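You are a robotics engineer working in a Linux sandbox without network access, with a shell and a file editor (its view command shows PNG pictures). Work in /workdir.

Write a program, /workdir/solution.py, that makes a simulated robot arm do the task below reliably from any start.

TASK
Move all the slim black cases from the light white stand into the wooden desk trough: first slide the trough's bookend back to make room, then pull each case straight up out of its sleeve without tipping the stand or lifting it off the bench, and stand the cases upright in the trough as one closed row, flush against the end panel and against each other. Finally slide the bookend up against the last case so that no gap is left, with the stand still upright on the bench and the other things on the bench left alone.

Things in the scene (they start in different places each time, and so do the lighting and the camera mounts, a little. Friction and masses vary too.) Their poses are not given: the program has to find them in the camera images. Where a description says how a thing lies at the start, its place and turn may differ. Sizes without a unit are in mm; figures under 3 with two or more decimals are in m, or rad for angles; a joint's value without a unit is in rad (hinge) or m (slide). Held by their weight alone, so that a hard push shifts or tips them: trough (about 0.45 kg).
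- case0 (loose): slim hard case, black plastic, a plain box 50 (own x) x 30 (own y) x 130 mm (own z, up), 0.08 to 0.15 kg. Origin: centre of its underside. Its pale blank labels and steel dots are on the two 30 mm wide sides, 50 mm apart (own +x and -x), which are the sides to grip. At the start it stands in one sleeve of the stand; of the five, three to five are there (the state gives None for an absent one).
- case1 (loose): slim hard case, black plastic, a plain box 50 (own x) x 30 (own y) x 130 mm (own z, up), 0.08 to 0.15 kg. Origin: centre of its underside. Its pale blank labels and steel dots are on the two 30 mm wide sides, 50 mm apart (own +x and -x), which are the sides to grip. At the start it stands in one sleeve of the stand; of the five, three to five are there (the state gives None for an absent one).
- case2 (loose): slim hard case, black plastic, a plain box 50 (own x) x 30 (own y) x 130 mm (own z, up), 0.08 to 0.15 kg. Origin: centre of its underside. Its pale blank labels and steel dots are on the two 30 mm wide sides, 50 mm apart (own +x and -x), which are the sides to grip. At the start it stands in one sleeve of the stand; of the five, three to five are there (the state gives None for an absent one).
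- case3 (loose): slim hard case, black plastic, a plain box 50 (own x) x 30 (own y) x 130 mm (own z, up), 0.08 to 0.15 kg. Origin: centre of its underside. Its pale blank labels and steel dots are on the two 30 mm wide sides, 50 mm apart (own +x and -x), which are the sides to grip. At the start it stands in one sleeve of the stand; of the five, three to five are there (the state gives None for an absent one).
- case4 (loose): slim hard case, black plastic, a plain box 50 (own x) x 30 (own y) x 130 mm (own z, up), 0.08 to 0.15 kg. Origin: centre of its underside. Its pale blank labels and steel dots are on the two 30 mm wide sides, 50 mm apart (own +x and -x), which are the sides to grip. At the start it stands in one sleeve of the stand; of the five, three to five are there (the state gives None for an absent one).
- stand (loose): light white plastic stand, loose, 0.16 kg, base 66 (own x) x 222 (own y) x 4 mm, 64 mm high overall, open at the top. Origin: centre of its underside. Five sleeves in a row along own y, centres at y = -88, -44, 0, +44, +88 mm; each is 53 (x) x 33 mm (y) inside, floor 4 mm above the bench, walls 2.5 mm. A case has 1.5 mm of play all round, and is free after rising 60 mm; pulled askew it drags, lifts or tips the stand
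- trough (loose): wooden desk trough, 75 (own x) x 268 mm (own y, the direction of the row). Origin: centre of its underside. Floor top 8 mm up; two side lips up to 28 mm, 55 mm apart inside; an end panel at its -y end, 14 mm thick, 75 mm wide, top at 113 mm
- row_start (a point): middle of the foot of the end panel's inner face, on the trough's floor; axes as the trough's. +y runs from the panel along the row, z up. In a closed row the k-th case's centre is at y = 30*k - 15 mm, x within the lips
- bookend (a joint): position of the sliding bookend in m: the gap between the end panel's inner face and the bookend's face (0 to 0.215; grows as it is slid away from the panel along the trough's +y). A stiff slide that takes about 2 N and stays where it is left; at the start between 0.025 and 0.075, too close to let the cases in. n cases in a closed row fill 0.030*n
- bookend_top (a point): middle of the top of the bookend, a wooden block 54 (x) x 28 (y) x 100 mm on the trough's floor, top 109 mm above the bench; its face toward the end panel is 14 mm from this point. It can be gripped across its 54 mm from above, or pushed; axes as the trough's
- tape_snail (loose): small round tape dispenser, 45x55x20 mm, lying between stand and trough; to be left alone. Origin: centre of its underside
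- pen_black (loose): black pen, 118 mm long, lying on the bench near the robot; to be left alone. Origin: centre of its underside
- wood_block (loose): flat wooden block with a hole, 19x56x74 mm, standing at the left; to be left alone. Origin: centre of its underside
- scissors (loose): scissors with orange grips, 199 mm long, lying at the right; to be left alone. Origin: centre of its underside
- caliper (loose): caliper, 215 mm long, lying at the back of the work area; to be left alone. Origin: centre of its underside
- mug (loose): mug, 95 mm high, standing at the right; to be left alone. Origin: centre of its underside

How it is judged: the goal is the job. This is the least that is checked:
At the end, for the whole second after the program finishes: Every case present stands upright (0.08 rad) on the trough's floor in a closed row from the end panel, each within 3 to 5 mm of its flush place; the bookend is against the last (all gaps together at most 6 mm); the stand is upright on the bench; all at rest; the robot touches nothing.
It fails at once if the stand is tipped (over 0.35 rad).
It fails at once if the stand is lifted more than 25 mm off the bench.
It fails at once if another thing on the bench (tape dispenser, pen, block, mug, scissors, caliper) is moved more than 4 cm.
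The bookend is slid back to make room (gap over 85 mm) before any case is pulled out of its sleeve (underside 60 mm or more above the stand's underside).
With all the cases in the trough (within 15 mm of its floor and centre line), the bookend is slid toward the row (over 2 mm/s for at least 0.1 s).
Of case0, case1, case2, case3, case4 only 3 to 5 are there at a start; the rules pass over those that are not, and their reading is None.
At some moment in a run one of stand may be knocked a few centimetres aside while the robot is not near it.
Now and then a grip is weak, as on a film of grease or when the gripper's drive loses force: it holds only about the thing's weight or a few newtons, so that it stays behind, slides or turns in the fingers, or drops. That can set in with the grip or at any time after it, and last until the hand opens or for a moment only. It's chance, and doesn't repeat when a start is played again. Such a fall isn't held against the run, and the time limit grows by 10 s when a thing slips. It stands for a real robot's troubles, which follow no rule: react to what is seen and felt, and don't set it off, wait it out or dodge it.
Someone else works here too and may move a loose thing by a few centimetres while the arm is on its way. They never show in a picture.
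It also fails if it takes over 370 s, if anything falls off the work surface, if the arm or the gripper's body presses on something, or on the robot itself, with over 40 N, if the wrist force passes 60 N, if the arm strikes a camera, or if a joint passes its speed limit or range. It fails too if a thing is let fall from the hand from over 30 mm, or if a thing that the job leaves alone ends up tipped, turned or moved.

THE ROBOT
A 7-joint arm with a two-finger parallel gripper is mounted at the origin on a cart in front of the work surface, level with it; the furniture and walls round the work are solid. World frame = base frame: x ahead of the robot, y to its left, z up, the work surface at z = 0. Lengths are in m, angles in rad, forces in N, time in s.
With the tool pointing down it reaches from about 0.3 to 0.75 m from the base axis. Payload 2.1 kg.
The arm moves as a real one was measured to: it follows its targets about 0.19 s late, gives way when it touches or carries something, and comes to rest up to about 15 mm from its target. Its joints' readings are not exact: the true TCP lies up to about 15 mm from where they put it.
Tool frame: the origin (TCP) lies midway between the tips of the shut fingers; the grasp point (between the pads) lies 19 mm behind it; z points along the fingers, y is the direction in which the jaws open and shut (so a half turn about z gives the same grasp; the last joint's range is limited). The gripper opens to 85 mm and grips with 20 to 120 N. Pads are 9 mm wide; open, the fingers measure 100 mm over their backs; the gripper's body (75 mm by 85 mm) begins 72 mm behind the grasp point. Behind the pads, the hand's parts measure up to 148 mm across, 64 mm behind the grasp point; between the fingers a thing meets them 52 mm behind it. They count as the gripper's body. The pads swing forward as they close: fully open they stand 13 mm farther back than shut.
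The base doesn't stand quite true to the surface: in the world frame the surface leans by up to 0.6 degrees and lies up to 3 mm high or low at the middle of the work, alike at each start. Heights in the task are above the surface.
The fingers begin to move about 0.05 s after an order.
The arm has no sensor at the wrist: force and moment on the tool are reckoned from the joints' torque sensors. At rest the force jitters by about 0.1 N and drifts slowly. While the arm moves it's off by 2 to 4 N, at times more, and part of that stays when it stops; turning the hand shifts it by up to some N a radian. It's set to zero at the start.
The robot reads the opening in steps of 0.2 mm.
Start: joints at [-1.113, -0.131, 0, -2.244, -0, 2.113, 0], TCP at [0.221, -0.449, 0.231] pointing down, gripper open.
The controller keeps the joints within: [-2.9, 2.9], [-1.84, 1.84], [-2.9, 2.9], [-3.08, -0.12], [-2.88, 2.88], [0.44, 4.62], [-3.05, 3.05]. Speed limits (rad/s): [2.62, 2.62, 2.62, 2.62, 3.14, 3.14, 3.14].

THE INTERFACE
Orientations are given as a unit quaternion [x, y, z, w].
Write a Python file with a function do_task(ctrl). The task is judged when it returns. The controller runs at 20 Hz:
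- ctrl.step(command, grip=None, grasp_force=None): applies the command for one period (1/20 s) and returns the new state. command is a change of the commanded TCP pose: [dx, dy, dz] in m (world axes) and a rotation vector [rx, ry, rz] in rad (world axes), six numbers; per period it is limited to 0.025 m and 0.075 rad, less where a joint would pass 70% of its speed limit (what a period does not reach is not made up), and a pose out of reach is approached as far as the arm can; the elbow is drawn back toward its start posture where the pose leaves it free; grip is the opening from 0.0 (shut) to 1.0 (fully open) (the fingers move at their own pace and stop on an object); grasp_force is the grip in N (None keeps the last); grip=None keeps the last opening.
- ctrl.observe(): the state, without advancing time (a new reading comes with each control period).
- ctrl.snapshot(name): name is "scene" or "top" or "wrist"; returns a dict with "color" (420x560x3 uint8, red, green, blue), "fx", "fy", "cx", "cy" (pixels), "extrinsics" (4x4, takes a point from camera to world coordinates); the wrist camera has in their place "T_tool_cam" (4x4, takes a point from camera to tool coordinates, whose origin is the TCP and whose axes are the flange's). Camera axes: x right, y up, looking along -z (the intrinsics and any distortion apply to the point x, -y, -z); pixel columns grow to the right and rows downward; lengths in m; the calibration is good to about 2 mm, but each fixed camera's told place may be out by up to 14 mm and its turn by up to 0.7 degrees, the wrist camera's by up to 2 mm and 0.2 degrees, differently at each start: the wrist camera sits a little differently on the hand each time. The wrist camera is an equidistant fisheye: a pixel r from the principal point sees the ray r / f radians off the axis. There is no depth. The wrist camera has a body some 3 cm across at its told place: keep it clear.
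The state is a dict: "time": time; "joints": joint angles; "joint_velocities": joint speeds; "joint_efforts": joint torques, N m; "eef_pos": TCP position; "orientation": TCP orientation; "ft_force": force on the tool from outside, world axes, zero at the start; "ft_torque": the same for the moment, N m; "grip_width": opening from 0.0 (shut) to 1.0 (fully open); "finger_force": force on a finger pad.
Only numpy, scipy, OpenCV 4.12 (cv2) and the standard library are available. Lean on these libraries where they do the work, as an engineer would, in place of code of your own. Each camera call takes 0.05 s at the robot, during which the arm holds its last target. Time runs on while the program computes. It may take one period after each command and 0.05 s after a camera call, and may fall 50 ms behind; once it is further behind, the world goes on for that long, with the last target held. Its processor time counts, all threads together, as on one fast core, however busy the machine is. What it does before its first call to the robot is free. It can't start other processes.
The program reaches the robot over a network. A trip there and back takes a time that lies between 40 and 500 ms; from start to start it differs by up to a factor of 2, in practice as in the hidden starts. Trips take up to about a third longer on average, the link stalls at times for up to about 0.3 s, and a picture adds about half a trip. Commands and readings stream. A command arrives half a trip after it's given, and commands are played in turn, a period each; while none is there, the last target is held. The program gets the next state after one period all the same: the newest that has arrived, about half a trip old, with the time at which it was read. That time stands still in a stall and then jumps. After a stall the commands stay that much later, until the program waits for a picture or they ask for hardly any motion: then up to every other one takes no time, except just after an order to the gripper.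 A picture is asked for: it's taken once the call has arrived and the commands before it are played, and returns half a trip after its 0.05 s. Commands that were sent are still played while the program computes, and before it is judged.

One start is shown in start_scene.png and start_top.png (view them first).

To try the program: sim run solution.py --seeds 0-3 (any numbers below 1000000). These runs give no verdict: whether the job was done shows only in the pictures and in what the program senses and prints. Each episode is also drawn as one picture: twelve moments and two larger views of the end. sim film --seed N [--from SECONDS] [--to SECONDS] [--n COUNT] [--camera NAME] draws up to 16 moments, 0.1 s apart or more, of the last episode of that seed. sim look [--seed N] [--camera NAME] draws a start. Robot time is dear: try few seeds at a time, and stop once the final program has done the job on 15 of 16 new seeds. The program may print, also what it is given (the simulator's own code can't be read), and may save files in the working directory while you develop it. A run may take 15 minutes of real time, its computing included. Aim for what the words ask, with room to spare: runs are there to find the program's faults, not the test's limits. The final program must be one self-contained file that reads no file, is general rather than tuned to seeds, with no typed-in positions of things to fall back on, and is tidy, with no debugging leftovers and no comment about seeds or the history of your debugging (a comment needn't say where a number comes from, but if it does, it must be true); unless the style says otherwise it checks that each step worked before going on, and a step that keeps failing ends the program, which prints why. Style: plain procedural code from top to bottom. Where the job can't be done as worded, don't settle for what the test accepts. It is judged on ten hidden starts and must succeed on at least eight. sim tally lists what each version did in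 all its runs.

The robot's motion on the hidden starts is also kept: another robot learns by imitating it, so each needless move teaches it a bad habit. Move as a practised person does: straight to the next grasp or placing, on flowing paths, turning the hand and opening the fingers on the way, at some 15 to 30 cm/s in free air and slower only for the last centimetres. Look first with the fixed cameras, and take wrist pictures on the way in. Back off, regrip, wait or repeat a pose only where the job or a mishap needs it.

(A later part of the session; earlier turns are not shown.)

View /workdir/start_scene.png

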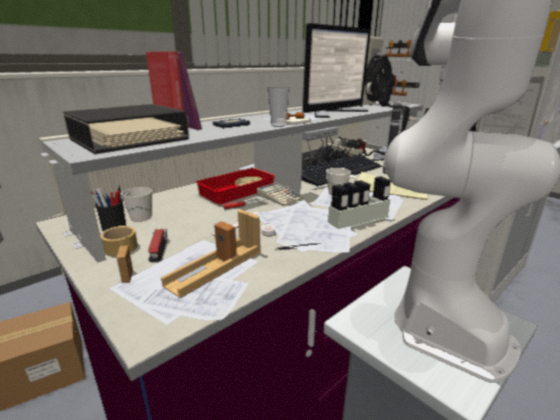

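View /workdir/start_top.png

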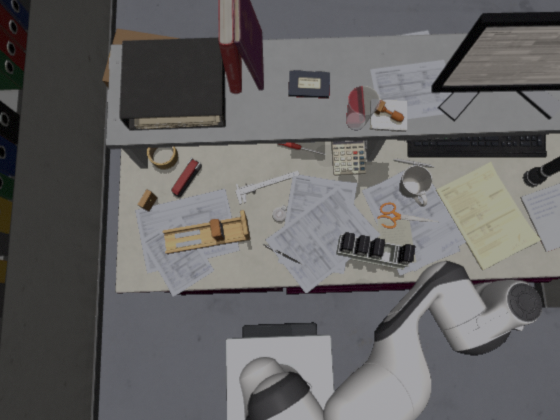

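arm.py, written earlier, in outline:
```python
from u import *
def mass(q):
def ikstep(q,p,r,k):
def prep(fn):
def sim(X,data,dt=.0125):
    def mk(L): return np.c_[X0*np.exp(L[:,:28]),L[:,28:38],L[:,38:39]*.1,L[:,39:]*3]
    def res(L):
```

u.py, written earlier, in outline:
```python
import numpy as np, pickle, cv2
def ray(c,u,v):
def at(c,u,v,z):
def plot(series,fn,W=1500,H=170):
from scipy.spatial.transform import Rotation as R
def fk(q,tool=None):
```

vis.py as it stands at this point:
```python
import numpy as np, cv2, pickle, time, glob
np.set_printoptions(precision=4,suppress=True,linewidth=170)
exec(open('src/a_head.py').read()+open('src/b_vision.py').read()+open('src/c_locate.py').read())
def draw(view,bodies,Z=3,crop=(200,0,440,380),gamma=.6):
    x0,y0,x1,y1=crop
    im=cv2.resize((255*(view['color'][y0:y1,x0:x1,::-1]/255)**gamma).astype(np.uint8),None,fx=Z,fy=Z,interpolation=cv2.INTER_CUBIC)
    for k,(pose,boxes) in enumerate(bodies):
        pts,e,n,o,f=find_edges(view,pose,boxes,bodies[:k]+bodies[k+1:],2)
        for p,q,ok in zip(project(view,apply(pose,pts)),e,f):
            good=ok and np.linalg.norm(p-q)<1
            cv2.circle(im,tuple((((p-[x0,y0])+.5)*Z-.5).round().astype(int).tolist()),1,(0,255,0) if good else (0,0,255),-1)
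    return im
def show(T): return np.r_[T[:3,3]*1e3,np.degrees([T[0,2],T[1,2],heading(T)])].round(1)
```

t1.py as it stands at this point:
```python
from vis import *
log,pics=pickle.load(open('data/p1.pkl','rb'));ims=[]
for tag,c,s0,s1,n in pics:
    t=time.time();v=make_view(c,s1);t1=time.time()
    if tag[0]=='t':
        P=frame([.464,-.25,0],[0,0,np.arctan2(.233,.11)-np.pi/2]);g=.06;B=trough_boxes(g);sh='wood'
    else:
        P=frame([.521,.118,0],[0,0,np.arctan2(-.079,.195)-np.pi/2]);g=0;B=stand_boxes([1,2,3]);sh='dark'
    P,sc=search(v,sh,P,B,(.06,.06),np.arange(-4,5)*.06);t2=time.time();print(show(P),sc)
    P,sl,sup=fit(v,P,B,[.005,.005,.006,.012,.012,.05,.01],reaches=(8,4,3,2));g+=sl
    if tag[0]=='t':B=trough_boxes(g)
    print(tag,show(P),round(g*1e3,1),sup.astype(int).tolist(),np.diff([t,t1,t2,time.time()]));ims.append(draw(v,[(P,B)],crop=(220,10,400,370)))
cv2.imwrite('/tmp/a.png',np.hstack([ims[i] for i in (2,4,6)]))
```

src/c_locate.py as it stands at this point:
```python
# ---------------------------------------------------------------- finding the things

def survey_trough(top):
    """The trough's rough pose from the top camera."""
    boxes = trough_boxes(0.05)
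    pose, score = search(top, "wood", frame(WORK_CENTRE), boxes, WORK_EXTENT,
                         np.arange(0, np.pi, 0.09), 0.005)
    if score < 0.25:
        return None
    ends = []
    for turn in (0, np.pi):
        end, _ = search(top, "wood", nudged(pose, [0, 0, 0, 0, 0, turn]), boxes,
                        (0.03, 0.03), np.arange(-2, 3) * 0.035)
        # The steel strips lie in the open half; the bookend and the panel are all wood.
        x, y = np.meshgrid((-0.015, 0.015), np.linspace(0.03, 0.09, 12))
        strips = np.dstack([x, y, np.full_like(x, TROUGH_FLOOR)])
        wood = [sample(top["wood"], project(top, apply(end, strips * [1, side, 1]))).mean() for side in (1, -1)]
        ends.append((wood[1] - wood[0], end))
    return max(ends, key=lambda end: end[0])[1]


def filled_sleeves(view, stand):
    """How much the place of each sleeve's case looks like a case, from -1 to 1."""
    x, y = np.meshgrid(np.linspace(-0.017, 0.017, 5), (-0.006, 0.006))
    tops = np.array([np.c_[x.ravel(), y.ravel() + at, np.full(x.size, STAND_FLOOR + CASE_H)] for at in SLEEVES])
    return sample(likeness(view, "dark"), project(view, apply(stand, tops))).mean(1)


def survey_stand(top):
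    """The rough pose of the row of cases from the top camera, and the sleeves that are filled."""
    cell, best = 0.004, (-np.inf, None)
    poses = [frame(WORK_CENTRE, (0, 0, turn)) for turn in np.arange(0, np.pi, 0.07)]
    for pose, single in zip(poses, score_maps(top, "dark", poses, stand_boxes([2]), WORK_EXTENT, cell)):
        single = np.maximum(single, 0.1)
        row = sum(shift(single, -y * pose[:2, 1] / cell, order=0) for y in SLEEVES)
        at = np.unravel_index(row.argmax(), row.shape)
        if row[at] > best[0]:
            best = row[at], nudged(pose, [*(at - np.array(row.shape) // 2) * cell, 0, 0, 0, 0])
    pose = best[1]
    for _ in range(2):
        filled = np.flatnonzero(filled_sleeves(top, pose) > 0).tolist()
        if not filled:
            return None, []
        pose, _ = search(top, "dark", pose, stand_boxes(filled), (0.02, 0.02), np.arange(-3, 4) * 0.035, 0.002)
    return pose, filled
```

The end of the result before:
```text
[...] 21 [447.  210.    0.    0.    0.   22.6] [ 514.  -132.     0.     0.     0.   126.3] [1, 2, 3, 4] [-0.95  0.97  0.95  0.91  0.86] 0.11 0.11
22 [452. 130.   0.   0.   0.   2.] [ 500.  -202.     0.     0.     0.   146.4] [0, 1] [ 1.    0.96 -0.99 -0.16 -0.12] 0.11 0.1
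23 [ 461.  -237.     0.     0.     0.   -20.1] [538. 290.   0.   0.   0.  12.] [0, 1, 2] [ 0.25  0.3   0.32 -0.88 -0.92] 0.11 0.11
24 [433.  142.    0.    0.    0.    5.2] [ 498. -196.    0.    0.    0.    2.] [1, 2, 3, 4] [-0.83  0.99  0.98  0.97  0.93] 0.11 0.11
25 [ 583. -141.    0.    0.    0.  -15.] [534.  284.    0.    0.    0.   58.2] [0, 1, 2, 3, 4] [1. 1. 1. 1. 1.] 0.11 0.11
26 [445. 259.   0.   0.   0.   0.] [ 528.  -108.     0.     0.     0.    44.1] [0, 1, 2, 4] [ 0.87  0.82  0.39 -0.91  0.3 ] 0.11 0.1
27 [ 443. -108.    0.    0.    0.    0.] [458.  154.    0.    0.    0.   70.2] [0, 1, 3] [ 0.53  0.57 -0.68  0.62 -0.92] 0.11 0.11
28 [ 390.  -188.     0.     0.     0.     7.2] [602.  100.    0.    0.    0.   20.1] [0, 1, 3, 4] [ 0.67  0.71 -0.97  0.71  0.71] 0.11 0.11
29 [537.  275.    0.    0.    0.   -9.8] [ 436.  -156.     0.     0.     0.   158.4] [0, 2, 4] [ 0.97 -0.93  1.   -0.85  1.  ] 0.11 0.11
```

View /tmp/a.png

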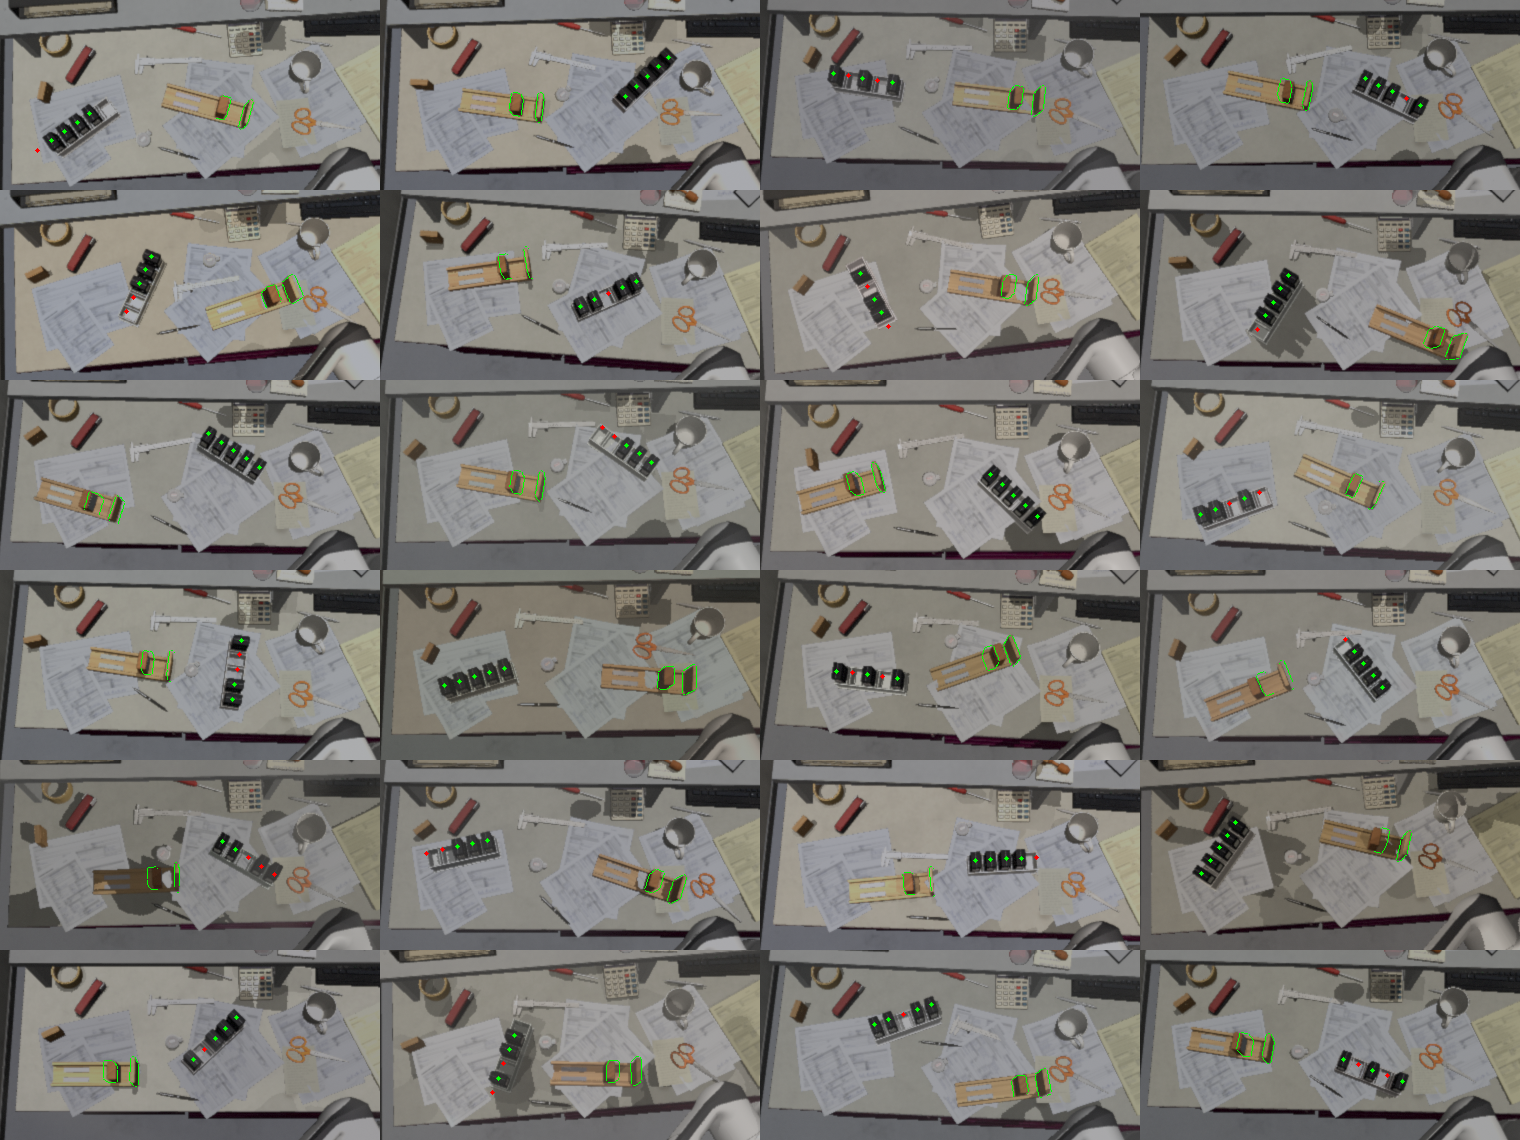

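```bash
cd /workdir; sed -i 's/filled_sleeves(top, pose) > 0)/filled_sleeves(top, pose) > -0.35)/' src/c_locate.py
cat >> src/c_locate.py <<'E'
def find_trough(view, known, held=()):
    """Update the trough's pose and the bookend's gap from a wrist picture."""
    others = [(known["trough"], row_boxes(known["placed"])), *held]
    pose, gap = known["trough"], known["gap"]
    pose, _, support = fit(view, pose, trough_boxes(gap), np.r_[ON_BENCH, 0.004], others)
    if share(support[1:]) < 0.8:
        pose, _ = search(view, "wood", known["trough"], trough_boxes(gap), (0.075, 0.075), np.arange(-7, 8) * 0.06)
        others[0] = (pose, others[0][1])
        pose, _, support = fit(view, pose, trough_boxes(gap), np.r_[ON_BENCH, 0.004], others, (8, 4, 3))
    others[0] = (pose, others[0][1])
    gap = scan_bookend(view, pose, gap, others)
    pose, slide, support = fit(view, pose, trough_boxes(gap), np.r_[ON_BENCH, 0.004], others, (3, 2))
    if share(support[1:]) < 0.55:
        return False
    known["trough"], known["gap"] = pose, gap + slide
    return True


def scan_bookend(view, trough, gap, others):
    """The gap at which the bookend's outline, a deeper colour than its surroundings, fits best."""
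    boxes, best = trough_boxes(gap)[:1], gap
    points, _, out, _, _ = outline(view, trough, boxes, others, 3)
    if len(points) > 10:
        gaps = np.arange(0.02, 0.216, 0.0015)
        slid = points + (gaps - gap)[:, None, None] * [0, 1, 0]
        inner, outer = (sample(view["wood"], project(view, apply(trough, slid + d * out))) for d in (-0.002, 0.002))
        best = gaps[(np.clip(inner - outer, -0.3, 0.3).mean(1) - 0.3 * np.abs(gaps - gap)).argmax()]
    return best


def find_stand(view, known):
    """Update the stand's pose and its filled sleeves from a wrist picture."""
    filled = known["filled"]
    pose, _ = search(view, "dark", known["stand"], stand_boxes(filled), (0.075, 0.075), np.arange(-6, 7) * 0.07)
    pose, _, support = fit(view, pose, stand_boxes(filled), np.r_[ON_BENCH, 0], reaches=(8, 4, 3))
    if share(support[1:]) < 0.5:
        return False
    # The cases alone do not tell which sleeves they are in; the rim does.
    options = []
    for by in range(-min(filled), len(SLEEVES) - max(filled)):
        slid, sleeves = pose @ frame((0, -by * (SLEEVES[1] - SLEEVES[0]), 0)), [i + by for i in filled]
        _, _, _, owner, found = find_edges(view, slid, stand_boxes(sleeves), (), 2)
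        options.append((np.sum(found[owner == 0] - 0.4), slid, sleeves))
    _, pose, filled = max(options, key=lambda option: option[0])
    for i in range(len(SLEEVES)):
        rest = [k for k in filled if k != i]
        _, _, _, _, found = find_edges(view, pose, [case_box(SLEEVES[i], STAND_FLOOR)], [(pose, stand_boxes(rest))], 3)
        if len(found) >= 20:
            filled = sorted(rest + [i]) if found.mean() > 0.7 else rest if found.mean() < 0.5 else filled
    known["stand"], known["filled"] = pose, filled
    return bool(filled)


def find_case(view, known, sleeve):
    """The pose of one case, which has a little play in its sleeve."""
    rest = [(known["stand"], stand_boxes([i for i in known["filled"] if i != sleeve]))]
    pose = known["stand"] @ frame((0, SLEEVES[sleeve], STAND_FLOOR))
    return fit(view, pose, [case_box()], [0.001, 0.001, 0.0003, 0.001, 0.001, 0.02, 0], rest, (4, 2))[0]


def find_held(view, in_hand, others):
    """The held case's pose in the tool frame, or None if it is not seen there."""
    pose, _, support = fit(view, view["tool"] @ in_hand, [case_box()], IN_FINGERS, others)
    if share(support) < 0.6:
        return None
    return np.linalg.inv(view["tool"]) @ pose


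E
cat >> src/a_head.py <<'E'
E
python3 - <<'E'
s=open('src/a_head.py').read()
s=s.replace("\n\ndef box(","""
# How far a fit may stray from its first guess: x, y, z and the three turns.
ON_BENCH = (0.005, 0.005, 0.005, 0.008, 0.008, 0.05)
IN_FINGERS = (0.0015, 0.004, 0.003, 0.04, 0.003, 0.005, 0)


def box(""",1)
open('src/a_head.py','w').write(s)
E
cat > src/d_motion.py <<'E'
# ---------------------------------------------------------------- moving the arm

PERIOD = 0.05
# Modified Denavit-Hartenberg rows (a, d, alpha), and the TCP's distance from the last joint.
LINKS = ((0, 0.333, 0), (0, 0, -np.pi / 2), (0, 0.316, np.pi / 2), (0.0825, 0, np.pi / 2),
         (-0.0825, 0.384, -np.pi / 2), (0, 0, np.pi / 2), (0.088, 0, np.pi / 2))
TOOL_LENGTH = 0.29843
# The arm as springs and dampers, at the joints and at the tool, with dry friction in the
# joints. Fitted to its recorded motion; only the ratios between these figures matter.
JOINT_SPRING = np.array([80, 28, 80, 11.5, 50, 25, 10])
TOOL_SPRING = np.repeat([130, 5], 3)
JOINT_DAMPER = np.array([10, 5.5, 12, 3.1, 3.5, 2, 1.2])
TOOL_DAMPER = np.repeat([7, 0.7], 3)
FRICTION = np.array([0.55, 0.5, 0.3, 0.37, 1.0, 0.74, 0.22])
BIAS = np.array([0, 0.45, 0, -0.1, 0, 0.1, 0])
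ELBOW_RETURN = 0.035


def kinematics(joints):
    """The tool's pose and Jacobian."""
    pose, axes, origins = np.eye(4), [], []
    for (a, d, alpha), angle in zip(LINKS, joints):
        pose = pose @ frame((a, 0, 0), (alpha, 0, 0)) @ frame((0, 0, d), (0, 0, angle))
        axes.append(pose[:3, 2])
        origins.append(pose[:3, 3])
    pose = pose @ frame((0, 0, TOOL_LENGTH))
    return pose, np.hstack([np.cross(axes, pose[:3, 3] - origins), axes]).T


def start_arm(ctrl):
    state = ctrl.observe()
    pose = tool_pose(state)
    return dict(ctrl=ctrl, state=state, goal=pose, sent=pose, joints=np.array(state["joints"]),
                sliding=np.zeros(7), trim=np.zeros(6), recent=[(pose, np.zeros(6))] * 30,
                lag=7, grip=1.0, error=np.zeros(6))


def learn_trim(arm):
    """Compare the tool's reading with the goal it had one lag ago, and trim away what is left."""
    tool, weight = tool_pose(arm["state"]), np.repeat([1, 0.15], 3)
    (early, trim), (late, _) = arm["recent"][-arm["lag"] - 3], arm["recent"][-arm["lag"] + 2]
    error, travel = twist_between(tool, early), twist_between(early, late)
    # The lag is not exact, so being ahead or behind on the path is no error.
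    ahead = -np.sum(error * travel * weight ** 2) / (np.sum((travel * weight) ** 2) + 1e-12)
    arm["error"] = error + np.clip(ahead, -1, 2) * travel
    if np.linalg.norm(travel * weight) < 0.035:
        arm["trim"] += 0.15 * (arm["error"] + arm["recent"][-arm["lag"]][1] - arm["trim"])
        arm["trim"] = np.clip(arm["trim"], -np.repeat([0.008, 0.03], 3), np.repeat([0.008, 0.03], 3))
    else:
        arm["trim"] *= 0.97


def step(arm, goal, trim=True):
    """Send one period's command: the goal, plus what it takes to overcome friction and damping."""
    if trim:
        learn_trim(arm)
    target = nudged(goal, arm["trim"])
    pose, jacobian = kinematics(arm["joints"])
    inverse = np.linalg.pinv(jacobian)
    change = inverse @ twist_between(pose, target)
    change -= (np.eye(7) - inverse @ jacobian)[2] * ELBOW_RETURN * arm["joints"][2]
    arm["joints"] = arm["joints"] + change
    arm["sliding"] = np.clip(arm["sliding"] + change / 0.0015, -1, 1)
    spring = np.diag(JOINT_SPRING) + jacobian.T * TOOL_SPRING @ jacobian
    damper = np.diag(JOINT_DAMPER) + jacobian.T * TOOL_DAMPER @ jacobian
    torque = FRICTION * arm["sliding"] + damper @ change / PERIOD - BIAS
    command = twist_between(arm["sent"], nudged(target, jacobian @ np.linalg.solve(spring, torque)))
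    command /= max(1, np.linalg.norm(command[:3]) / 0.024, np.linalg.norm(command[3:]) / 0.073,
                   np.abs(inverse @ command).max() / 0.088)
    arm["state"] = arm["ctrl"].step(command, grip=arm["grip"], grasp_force=GRIP_FORCE)
    arm["sent"], arm["goal"] = nudged(arm["sent"], command), goal
    arm["recent"] = arm["recent"][1:] + [(goal, arm["trim"].copy())]


def hold(arm, periods, trim=True):
    for _ in range(periods):
        step(arm, arm["goal"], trim)


def move(arm, *legs, stop=None, trim=True):
    """Flow through legs of (pose, top speed, overlap); a leg starts `overlap` s before the last ends.

    Returns False if `stop()` ended the move early.
    """
    start, last, end, plan = arm["goal"], arm["goal"], 0.0, []
    for pose, speed, overlap in legs:
        twist = twist_between(last, pose)
        swing = np.arctan2(pose[1, 3], pose[0, 3]) - np.arctan2(last[1, 3], last[0, 3])
        distance, turn = np.linalg.norm(twist[:3]), np.linalg.norm(twist[3:])
        cruise = max(distance / speed, turn / 1.25, abs(swing - twist[5]) / 1.6)
        ramp = np.clip(max(np.sqrt(distance / 0.6), np.sqrt(turn / 3)), 0.2, 0.65)
        cruise = max(cruise, ramp)
        begin = max(end - overlap, 0.0)
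        plan.append((twist, begin, cruise, ramp))
        last, end = pose, max(end, begin + cruise + ramp)

    def eased(t, ramp):
        u = np.clip(t / ramp, 0, 1)
        return ramp * (u ** 3 - u ** 4 / 2) + max(t - ramp, 0)

    for t in np.arange(PERIOD, end + PERIOD, PERIOD):
        goal = start
        for twist, begin, cruise, ramp in plan:
            goal = nudged(goal, twist * (eased(t - begin, ramp) - eased(t - begin - cruise, ramp)) / cruise)
        step(arm, goal, trim)
        if stop and stop():
            return False
    return True


def look(arm, camera="wrist"):
    """Take a picture; for the wrist camera, one with the arm at rest."""
    if camera == "wrist":
        hold(arm, 2)
    shot = arm["ctrl"].snapshot(camera)
    arm["state"] = arm["ctrl"].observe()
    arm["recent"] = arm["recent"][arm["lag"]:] + arm["recent"][-1:] * arm["lag"]
    return make_view(shot, arm["state"])


def jaw_gap(arm):
    return arm["state"]["grip_width"] * JAW_SPAN


def close_on(arm, width):
    """Shut the fingers and tell whether they stopped on something of this width."""
    arm["grip"], gaps = 0.0, [jaw_gap(arm)]
    for _ in range(40):
        hold(arm, 1, trim=False)
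        gaps.append(jaw_gap(arm))
        if gaps[-1] < gaps[0] - 0.003 and arm["state"]["finger_force"] > 10:
            break
    return abs(jaw_gap(arm) - width) < 0.004


def let_go(arm):
    arm["grip"] = OPEN
    hold(arm, 4, trim=False)


E
cat > src/e_task.py <<'E'
# ---------------------------------------------------------------- the job

OPEN, GRIP_FORCE = 0.85, 50.0
FAST, BRISK, SLOW = 0.30, 0.16, 0.05
CASE_GRIP, BOOKEND_GRIP = 0.082, 0.080  # the TCP's height above the case's and the trough's underside
CARRY = 0.158  # a carried case's underside clears everything on the bench
# The hand points down with its jaws along a thing's x and its camera on the thing's +y side.
HAND = frame() @ np.array([[0, -1, 0, 0], [-1, 0, 0, 0], [0, 0, -1, 0], [0, 0, 0, 1]])


def give_up(why):
    raise RuntimeError(why)


def raised(pose, height):
    return nudged(pose, [0, 0, height, 0, 0, 0])


def hand_at(known, thing, y, z):
    """The tool pose that has the jaws centred on a point on a thing's y-z plane."""
    return thing @ frame((0, y, z)) @ HAND @ frame((0, -known["jaw_centre"], 0))


def at_bookend(known, gap, z=BOOKEND_GRIP):
    return hand_at(known, known["trough"], ROW_START + gap + BOOKEND_T / 2, z)


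def travel(arm, pose, height):
    """Rise to a clear height, cross over and come down to a pose, in one flowing move."""
    here = arm["goal"]
    rise, fall = height - here[2, 3], height - pose[2, 3]
    up = here @ frame((0, 0, -max(rise, 0)))
    legs = [(up, FAST, 0)] if rise > 0.002 else []
    legs += [(raised(pose, max(fall, 0)), FAST, 0.4)]
    legs += [(pose, BRISK, 0.6)] if fall > 0.002 else []
    move(arm, *legs)


def slide_bookend(arm, known, gap):
    """Grip the bookend and slide it to a gap."""
    travel(arm, at_bookend(known, known["gap"], 0.165), 0.17)
    if not find_trough(look(arm), known):
        give_up("the trough is not where it was")
    print("trough", show(known["trough"]), known["gap"])
    move(arm, (at_bookend(known, known["gap"], 0.135), BRISK, 0), (at_bookend(known, known["gap"]), 0.1, 0.35))
    print("closed", close_on(arm, BOOKEND_W), jaw_gap(arm))
    move(arm, (at_bookend(known, gap), 0.12, 0))
    known["gap"] = gap
    view = look(arm)
    print(find_trough(view, known), "trough", show(known["trough"]), known["gap"])
    grip = np.linalg.inv(view["tool"]) @ known["trough"] @ frame((0, ROW_START + known["gap"] + BOOKEND_T / 2, 0.1))
    known["jaw_centre"] = grip[1, 3]
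    print("bookend in hand", grip[:3, 3])
    let_go(arm)


def face_stand(known):
    """Of the stand's two equal headings, take the one the hand turns least for."""
    options = []
    for turn, filled in ((0, known["filled"]), (np.pi, [4 - i for i in known["filled"][::-1]])):
        pose = known["stand"] @ frame(turn=(0, 0, turn))
        hand = pose @ HAND
        wrist = heading(hand) - np.arctan2(pose[1, 3], pose[0, 3])
        camera = apply(pose, (0, SLEEVES[filled[-1]] + 0.095, 0))
        turning = abs(heading(hand) - heading(known["trough"] @ HAND))
        options.append((turning + 10 * (abs(wrist) > 2.6) + 5 * (camera[0] > 0.65), pose, filled))
    _, known["stand"], known["filled"] = min(options, key=lambda option: option[0])


def next_sleeve(known):
    """The outer cases go first, so that the light stand stays balanced."""
    return min(known["filled"]) if not known["placed"] else max(known["filled"], key=lambda i: abs(i - 2))


def pick(arm, known):
    sleeve = next_sleeve(known)
    travel(arm, hand_at(known, known["stand"], SLEEVES[sleeve], 0.18), 0.18)
    view = look(arm)
    if not find_stand(view, known):
        give_up("no stand")
    sleeve = min(known["filled"], key=lambda i: abs(apply(np.linalg.inv(known["stand"]), view["tool"][:3, 3])[1] - SLEEVES[i]))
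    case = find_case(view, known, sleeve)
    print("stand", show(known["stand"]), known["filled"], sleeve, show(np.linalg.inv(known["stand"]) @ case))
    grasp = hand_at(known, case, 0, CASE_GRIP)
    move(arm, (hand_at(known, case, 0, 0.15), BRISK, 0), (grasp, 0.12, 0.4))
    print("closed", close_on(arm, CASE_W), jaw_gap(arm), twist_between(grasp, tool_pose(arm["state"])) * 1e3)
    known["filled"].remove(sleeve)
    return np.linalg.inv(tool_pose(arm["state"])) @ case


def place(arm, known, in_hand):
    def hand_for(off, z):
        return known["trough"] @ frame((0, row_y(known["placed"]) + off, z)) @ np.linalg.inv(in_hand)

    here = arm["goal"]
    move(arm, (here @ frame((0, 0, -0.07)), 0.1, 0), (here @ frame((0, 0, -CARRY + 0.004)), FAST, 0.4),
         (hand_for(0.015, CARRY), FAST, 0.3))
    for z in (0.04, None):
        view = look(arm)
        ok = find_trough(view, known, [(view["tool"] @ in_hand, [case_box()])])
        seen = find_held(view, in_hand, [(known["trough"], trough_boxes(known["gap"]) + row_boxes(known["placed"]))])
        if seen is None or not ok:
            give_up("lost %s" % ok)
        in_hand = seen
        print(" trough", show(known["trough"]), round(known["gap"], 4), "case in trough",
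              show(np.linalg.inv(known["trough"]) @ view["tool"] @ in_hand), "in hand", show(in_hand))
        if z:
            move(arm, (hand_for(0.012, CARRY - 0.01), BRISK, 0), (hand_for(0.008, z), 0.2, 0.3))
    move(arm, (hand_for(0.005, 0.034), SLOW, 0), (hand_for(0.005, TROUGH_FLOOR + 0.003), SLOW, 0.2),
         (hand_for(-0.001, TROUGH_FLOOR + 0.003), SLOW, 0.25), (hand_for(-0.001, TROUGH_FLOOR - 0.001), SLOW, 0.25))
    hold(arm, 2, trim=False)
    let_go(arm)
    view = look(arm)
    known["placed"] += 1
    find_trough(view, known)
    others = [(known["trough"], trough_boxes(known["gap"]) + row_boxes(known["placed"] - 1))]
    spot = known["trough"] @ frame((0, row_y(known["placed"] - 1), TROUGH_FLOOR))
    case, _, support = fit(view, spot, [case_box()], [0.002, 0.004, 0.001, 0.005, 0.005, 0.03, 0], others)
    print(" placed", show(known["trough"]), show(np.linalg.inv(spot) @ case), support)


def do_task(ctrl):
    arm = start_arm(ctrl)
    top = look(arm, "top")
    known = dict(trough=survey_trough(top), gap=0.05, placed=0, jaw_centre=0.0)
    known["stand"], known["filled"] = survey_stand(top)
    face_stand(known)
    print(show(known["trough"]), show(known["stand"]), known["filled"])
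    arm["grip"] = OPEN
    slide_bookend(arm, known, CASE_T * len(known["filled"]) + 0.04)
    while known["filled"]:
        place(arm, known, pick(arm, known))
    slide_bookend(arm, known, CASE_T * known["placed"] - 0.002)
    move(arm, (arm["goal"] @ frame((0, 0, -0.09)), FAST, 0))
E
cat > devtail.py <<'E'

# ---- development wrapper
import pickle as _p, time as _t, traceback as _tb
np.set_printoptions(precision=4,suppress=True,linewidth=170)
def show(T): return np.r_[T[:3,3]*1e3,np.degrees([T[0,2],T[1,2],heading(T)])].round(1)
_task,_step=do_task,step
_L=dict(log=[],pics=[],goals=[])
def step(arm,goal,*a,**k):
    _step(arm,goal,*a,**k)
    _L['log'].append((arm['sent'][:3,3].copy(),Rotation.from_matrix(arm['sent'][:3,:3]).as_quat(),arm['state'],goal,arm['trim'].copy(),arm['error'].copy(),arm['grip']))
class _C:
    def __init__(s,c): s.c=c;s.observe=c.observe;s.step=c.step
    def snapshot(s,n):
        s0=s.c.observe();p=s.c.snapshot(n);_L['pics'].append((n,p,s0,s.c.observe(),len(_L['log'])));return p
_print=print
def print(*a): _print('%.1f #%d'%(_L['log'][-1][2]['time'] if _L['log'] else 0,len(_L['pics'])-1),*a)
def do_task(ctrl):
    try: _task(_C(ctrl))
    except Exception: _print(_tb.format_exc())
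    _p.dump((_L['log'],_L['pics']),open('/workdir/data/last.pkl','wb'))
E
cat > run.sh <<'E'
#!/bin/bash
# usage: run.sh seed...
cd /workdir; cat src/[a-e]_*.py > solution.py; cat solution.py devtail.py > dev.py
for s in "$@"; do rm -f data/last.pkl; sim run dev.py --seeds $s; [ -f data/last.pkl ] && mv data/last.pkl data/run_$s.pkl; done
E
chmod +x run.sh
cat > offarm.py <<'E'
# offline check of the motion layer against the fitted arm model
import arm as A, numpy as np, sys
from u import plot
exec(''.join(open('src/'+f).read() for f in ('a_head.py','b_vision.py','d_motion.py','e_task.py')))
class C:
    def __init__(s,X,d=4):
        s.X=X;s.q=A.Q0.copy();s.v=np.zeros(7);s.qc=s.q.copy();s.P=A.fk(s.q)[0];s.Q=[s.q.copy()]*8;s.t=0;s.fr=np.zeros(7);s.S=[s.st()]*8;s.d=d;s.log=[]
    def st(s):
        T=A.fk(s.q)[0];return dict(time=s.t,joints=s.q.copy(),eef_pos=T[:3,3],orientation=Rotation.from_matrix(T[:3,:3]).as_quat(),grip_width=1)
    def observe(s): return s.S[-1]
    def step(s,c,**k):
        s.P=nudged(s.P,c);s.qc=A.ikstep(s.qc,s.P[:3,3],Rotation.from_matrix(s.P[:3,:3]).as_quat(),A.KN);s.Q.append(s.qc);X=s.X;dt=.0125
        J=A.fk(s.q)[1];K=J.T*np.repeat(X[2:4],3)@J+np.diag(X[6:13]);D=J.T*np.repeat(X[4:6],3)@J+np.diag(X[13:20]);M=A.mass(s.q)*X[1]/.035+X[27]*np.eye(7);W=np.linalg.inv(M/dt+D+K*dt/2)
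        for i in range(4):
            b=M@s.v/dt+K@(s.Q[-3]+(s.Q[-2]-s.Q[-3])*(i+.5)/4-s.q)+X[28:35]+X[35:38]@J[:3];v=W@(b-s.fr)
            for it in range(3):
                for j in range(7):
                    nf=np.clip(s.fr[j]+v[j]/W[j,j],-X[20+j],X[20+j]);v=v-W[:,j]*(nf-s.fr[j]);s.fr[j]=nf
            s.v=v;s.q=s.q+v*dt
        s.t+=.05;s.S.append(s.st());s.log.append((s.t,twist_between(G[0],tool_pose(s.S[-1]))));return s.S[-1-s.d]
out=[]
for f in ('p1_100','p2_100'):
    c=C(np.load('data/armX_%s.npy'%f));a=start_arm(c);G=[a['goal']];gs=[];_s=step
    def run():
        k=dict(jaw_centre=0)
        for P in (frame((.45,-.2,0),(0,0,.2)),frame((.55,.2,0),(0,0,1.))):
            travel(a,hand_at(k,P,0,.18),.18);hold(a,8);move(a,(hand_at(k,P,0,.15),BRISK,0),(hand_at(k,P,0,.08),.12,.4));hold(a,10,False)
            move(a,(hand_at(k,P,0,.15),.1,0),(hand_at(k,P,0,.23),.3,.4))
    def step(arm,g,t=True): gs.append(g);_s(arm,g,t)
    run();step=_s
    e=np.array([twist_between(gs[max(i-2,0)],tool_pose(s)) for i,s in enumerate(c.S[8:])]);t=np.arange(len(e))*.05
    out+=[('z',t,[g[:3,3] for g in gs]),('mm',t,np.clip(e[:,:3]*1e3,-5,5)),('deg',t,np.clip(np.degrees(e[:,3:]),-1.5,1.5))]
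plot(out,'/tmp/a.png')
E
python3 offarm.py
```

View /tmp/a.png

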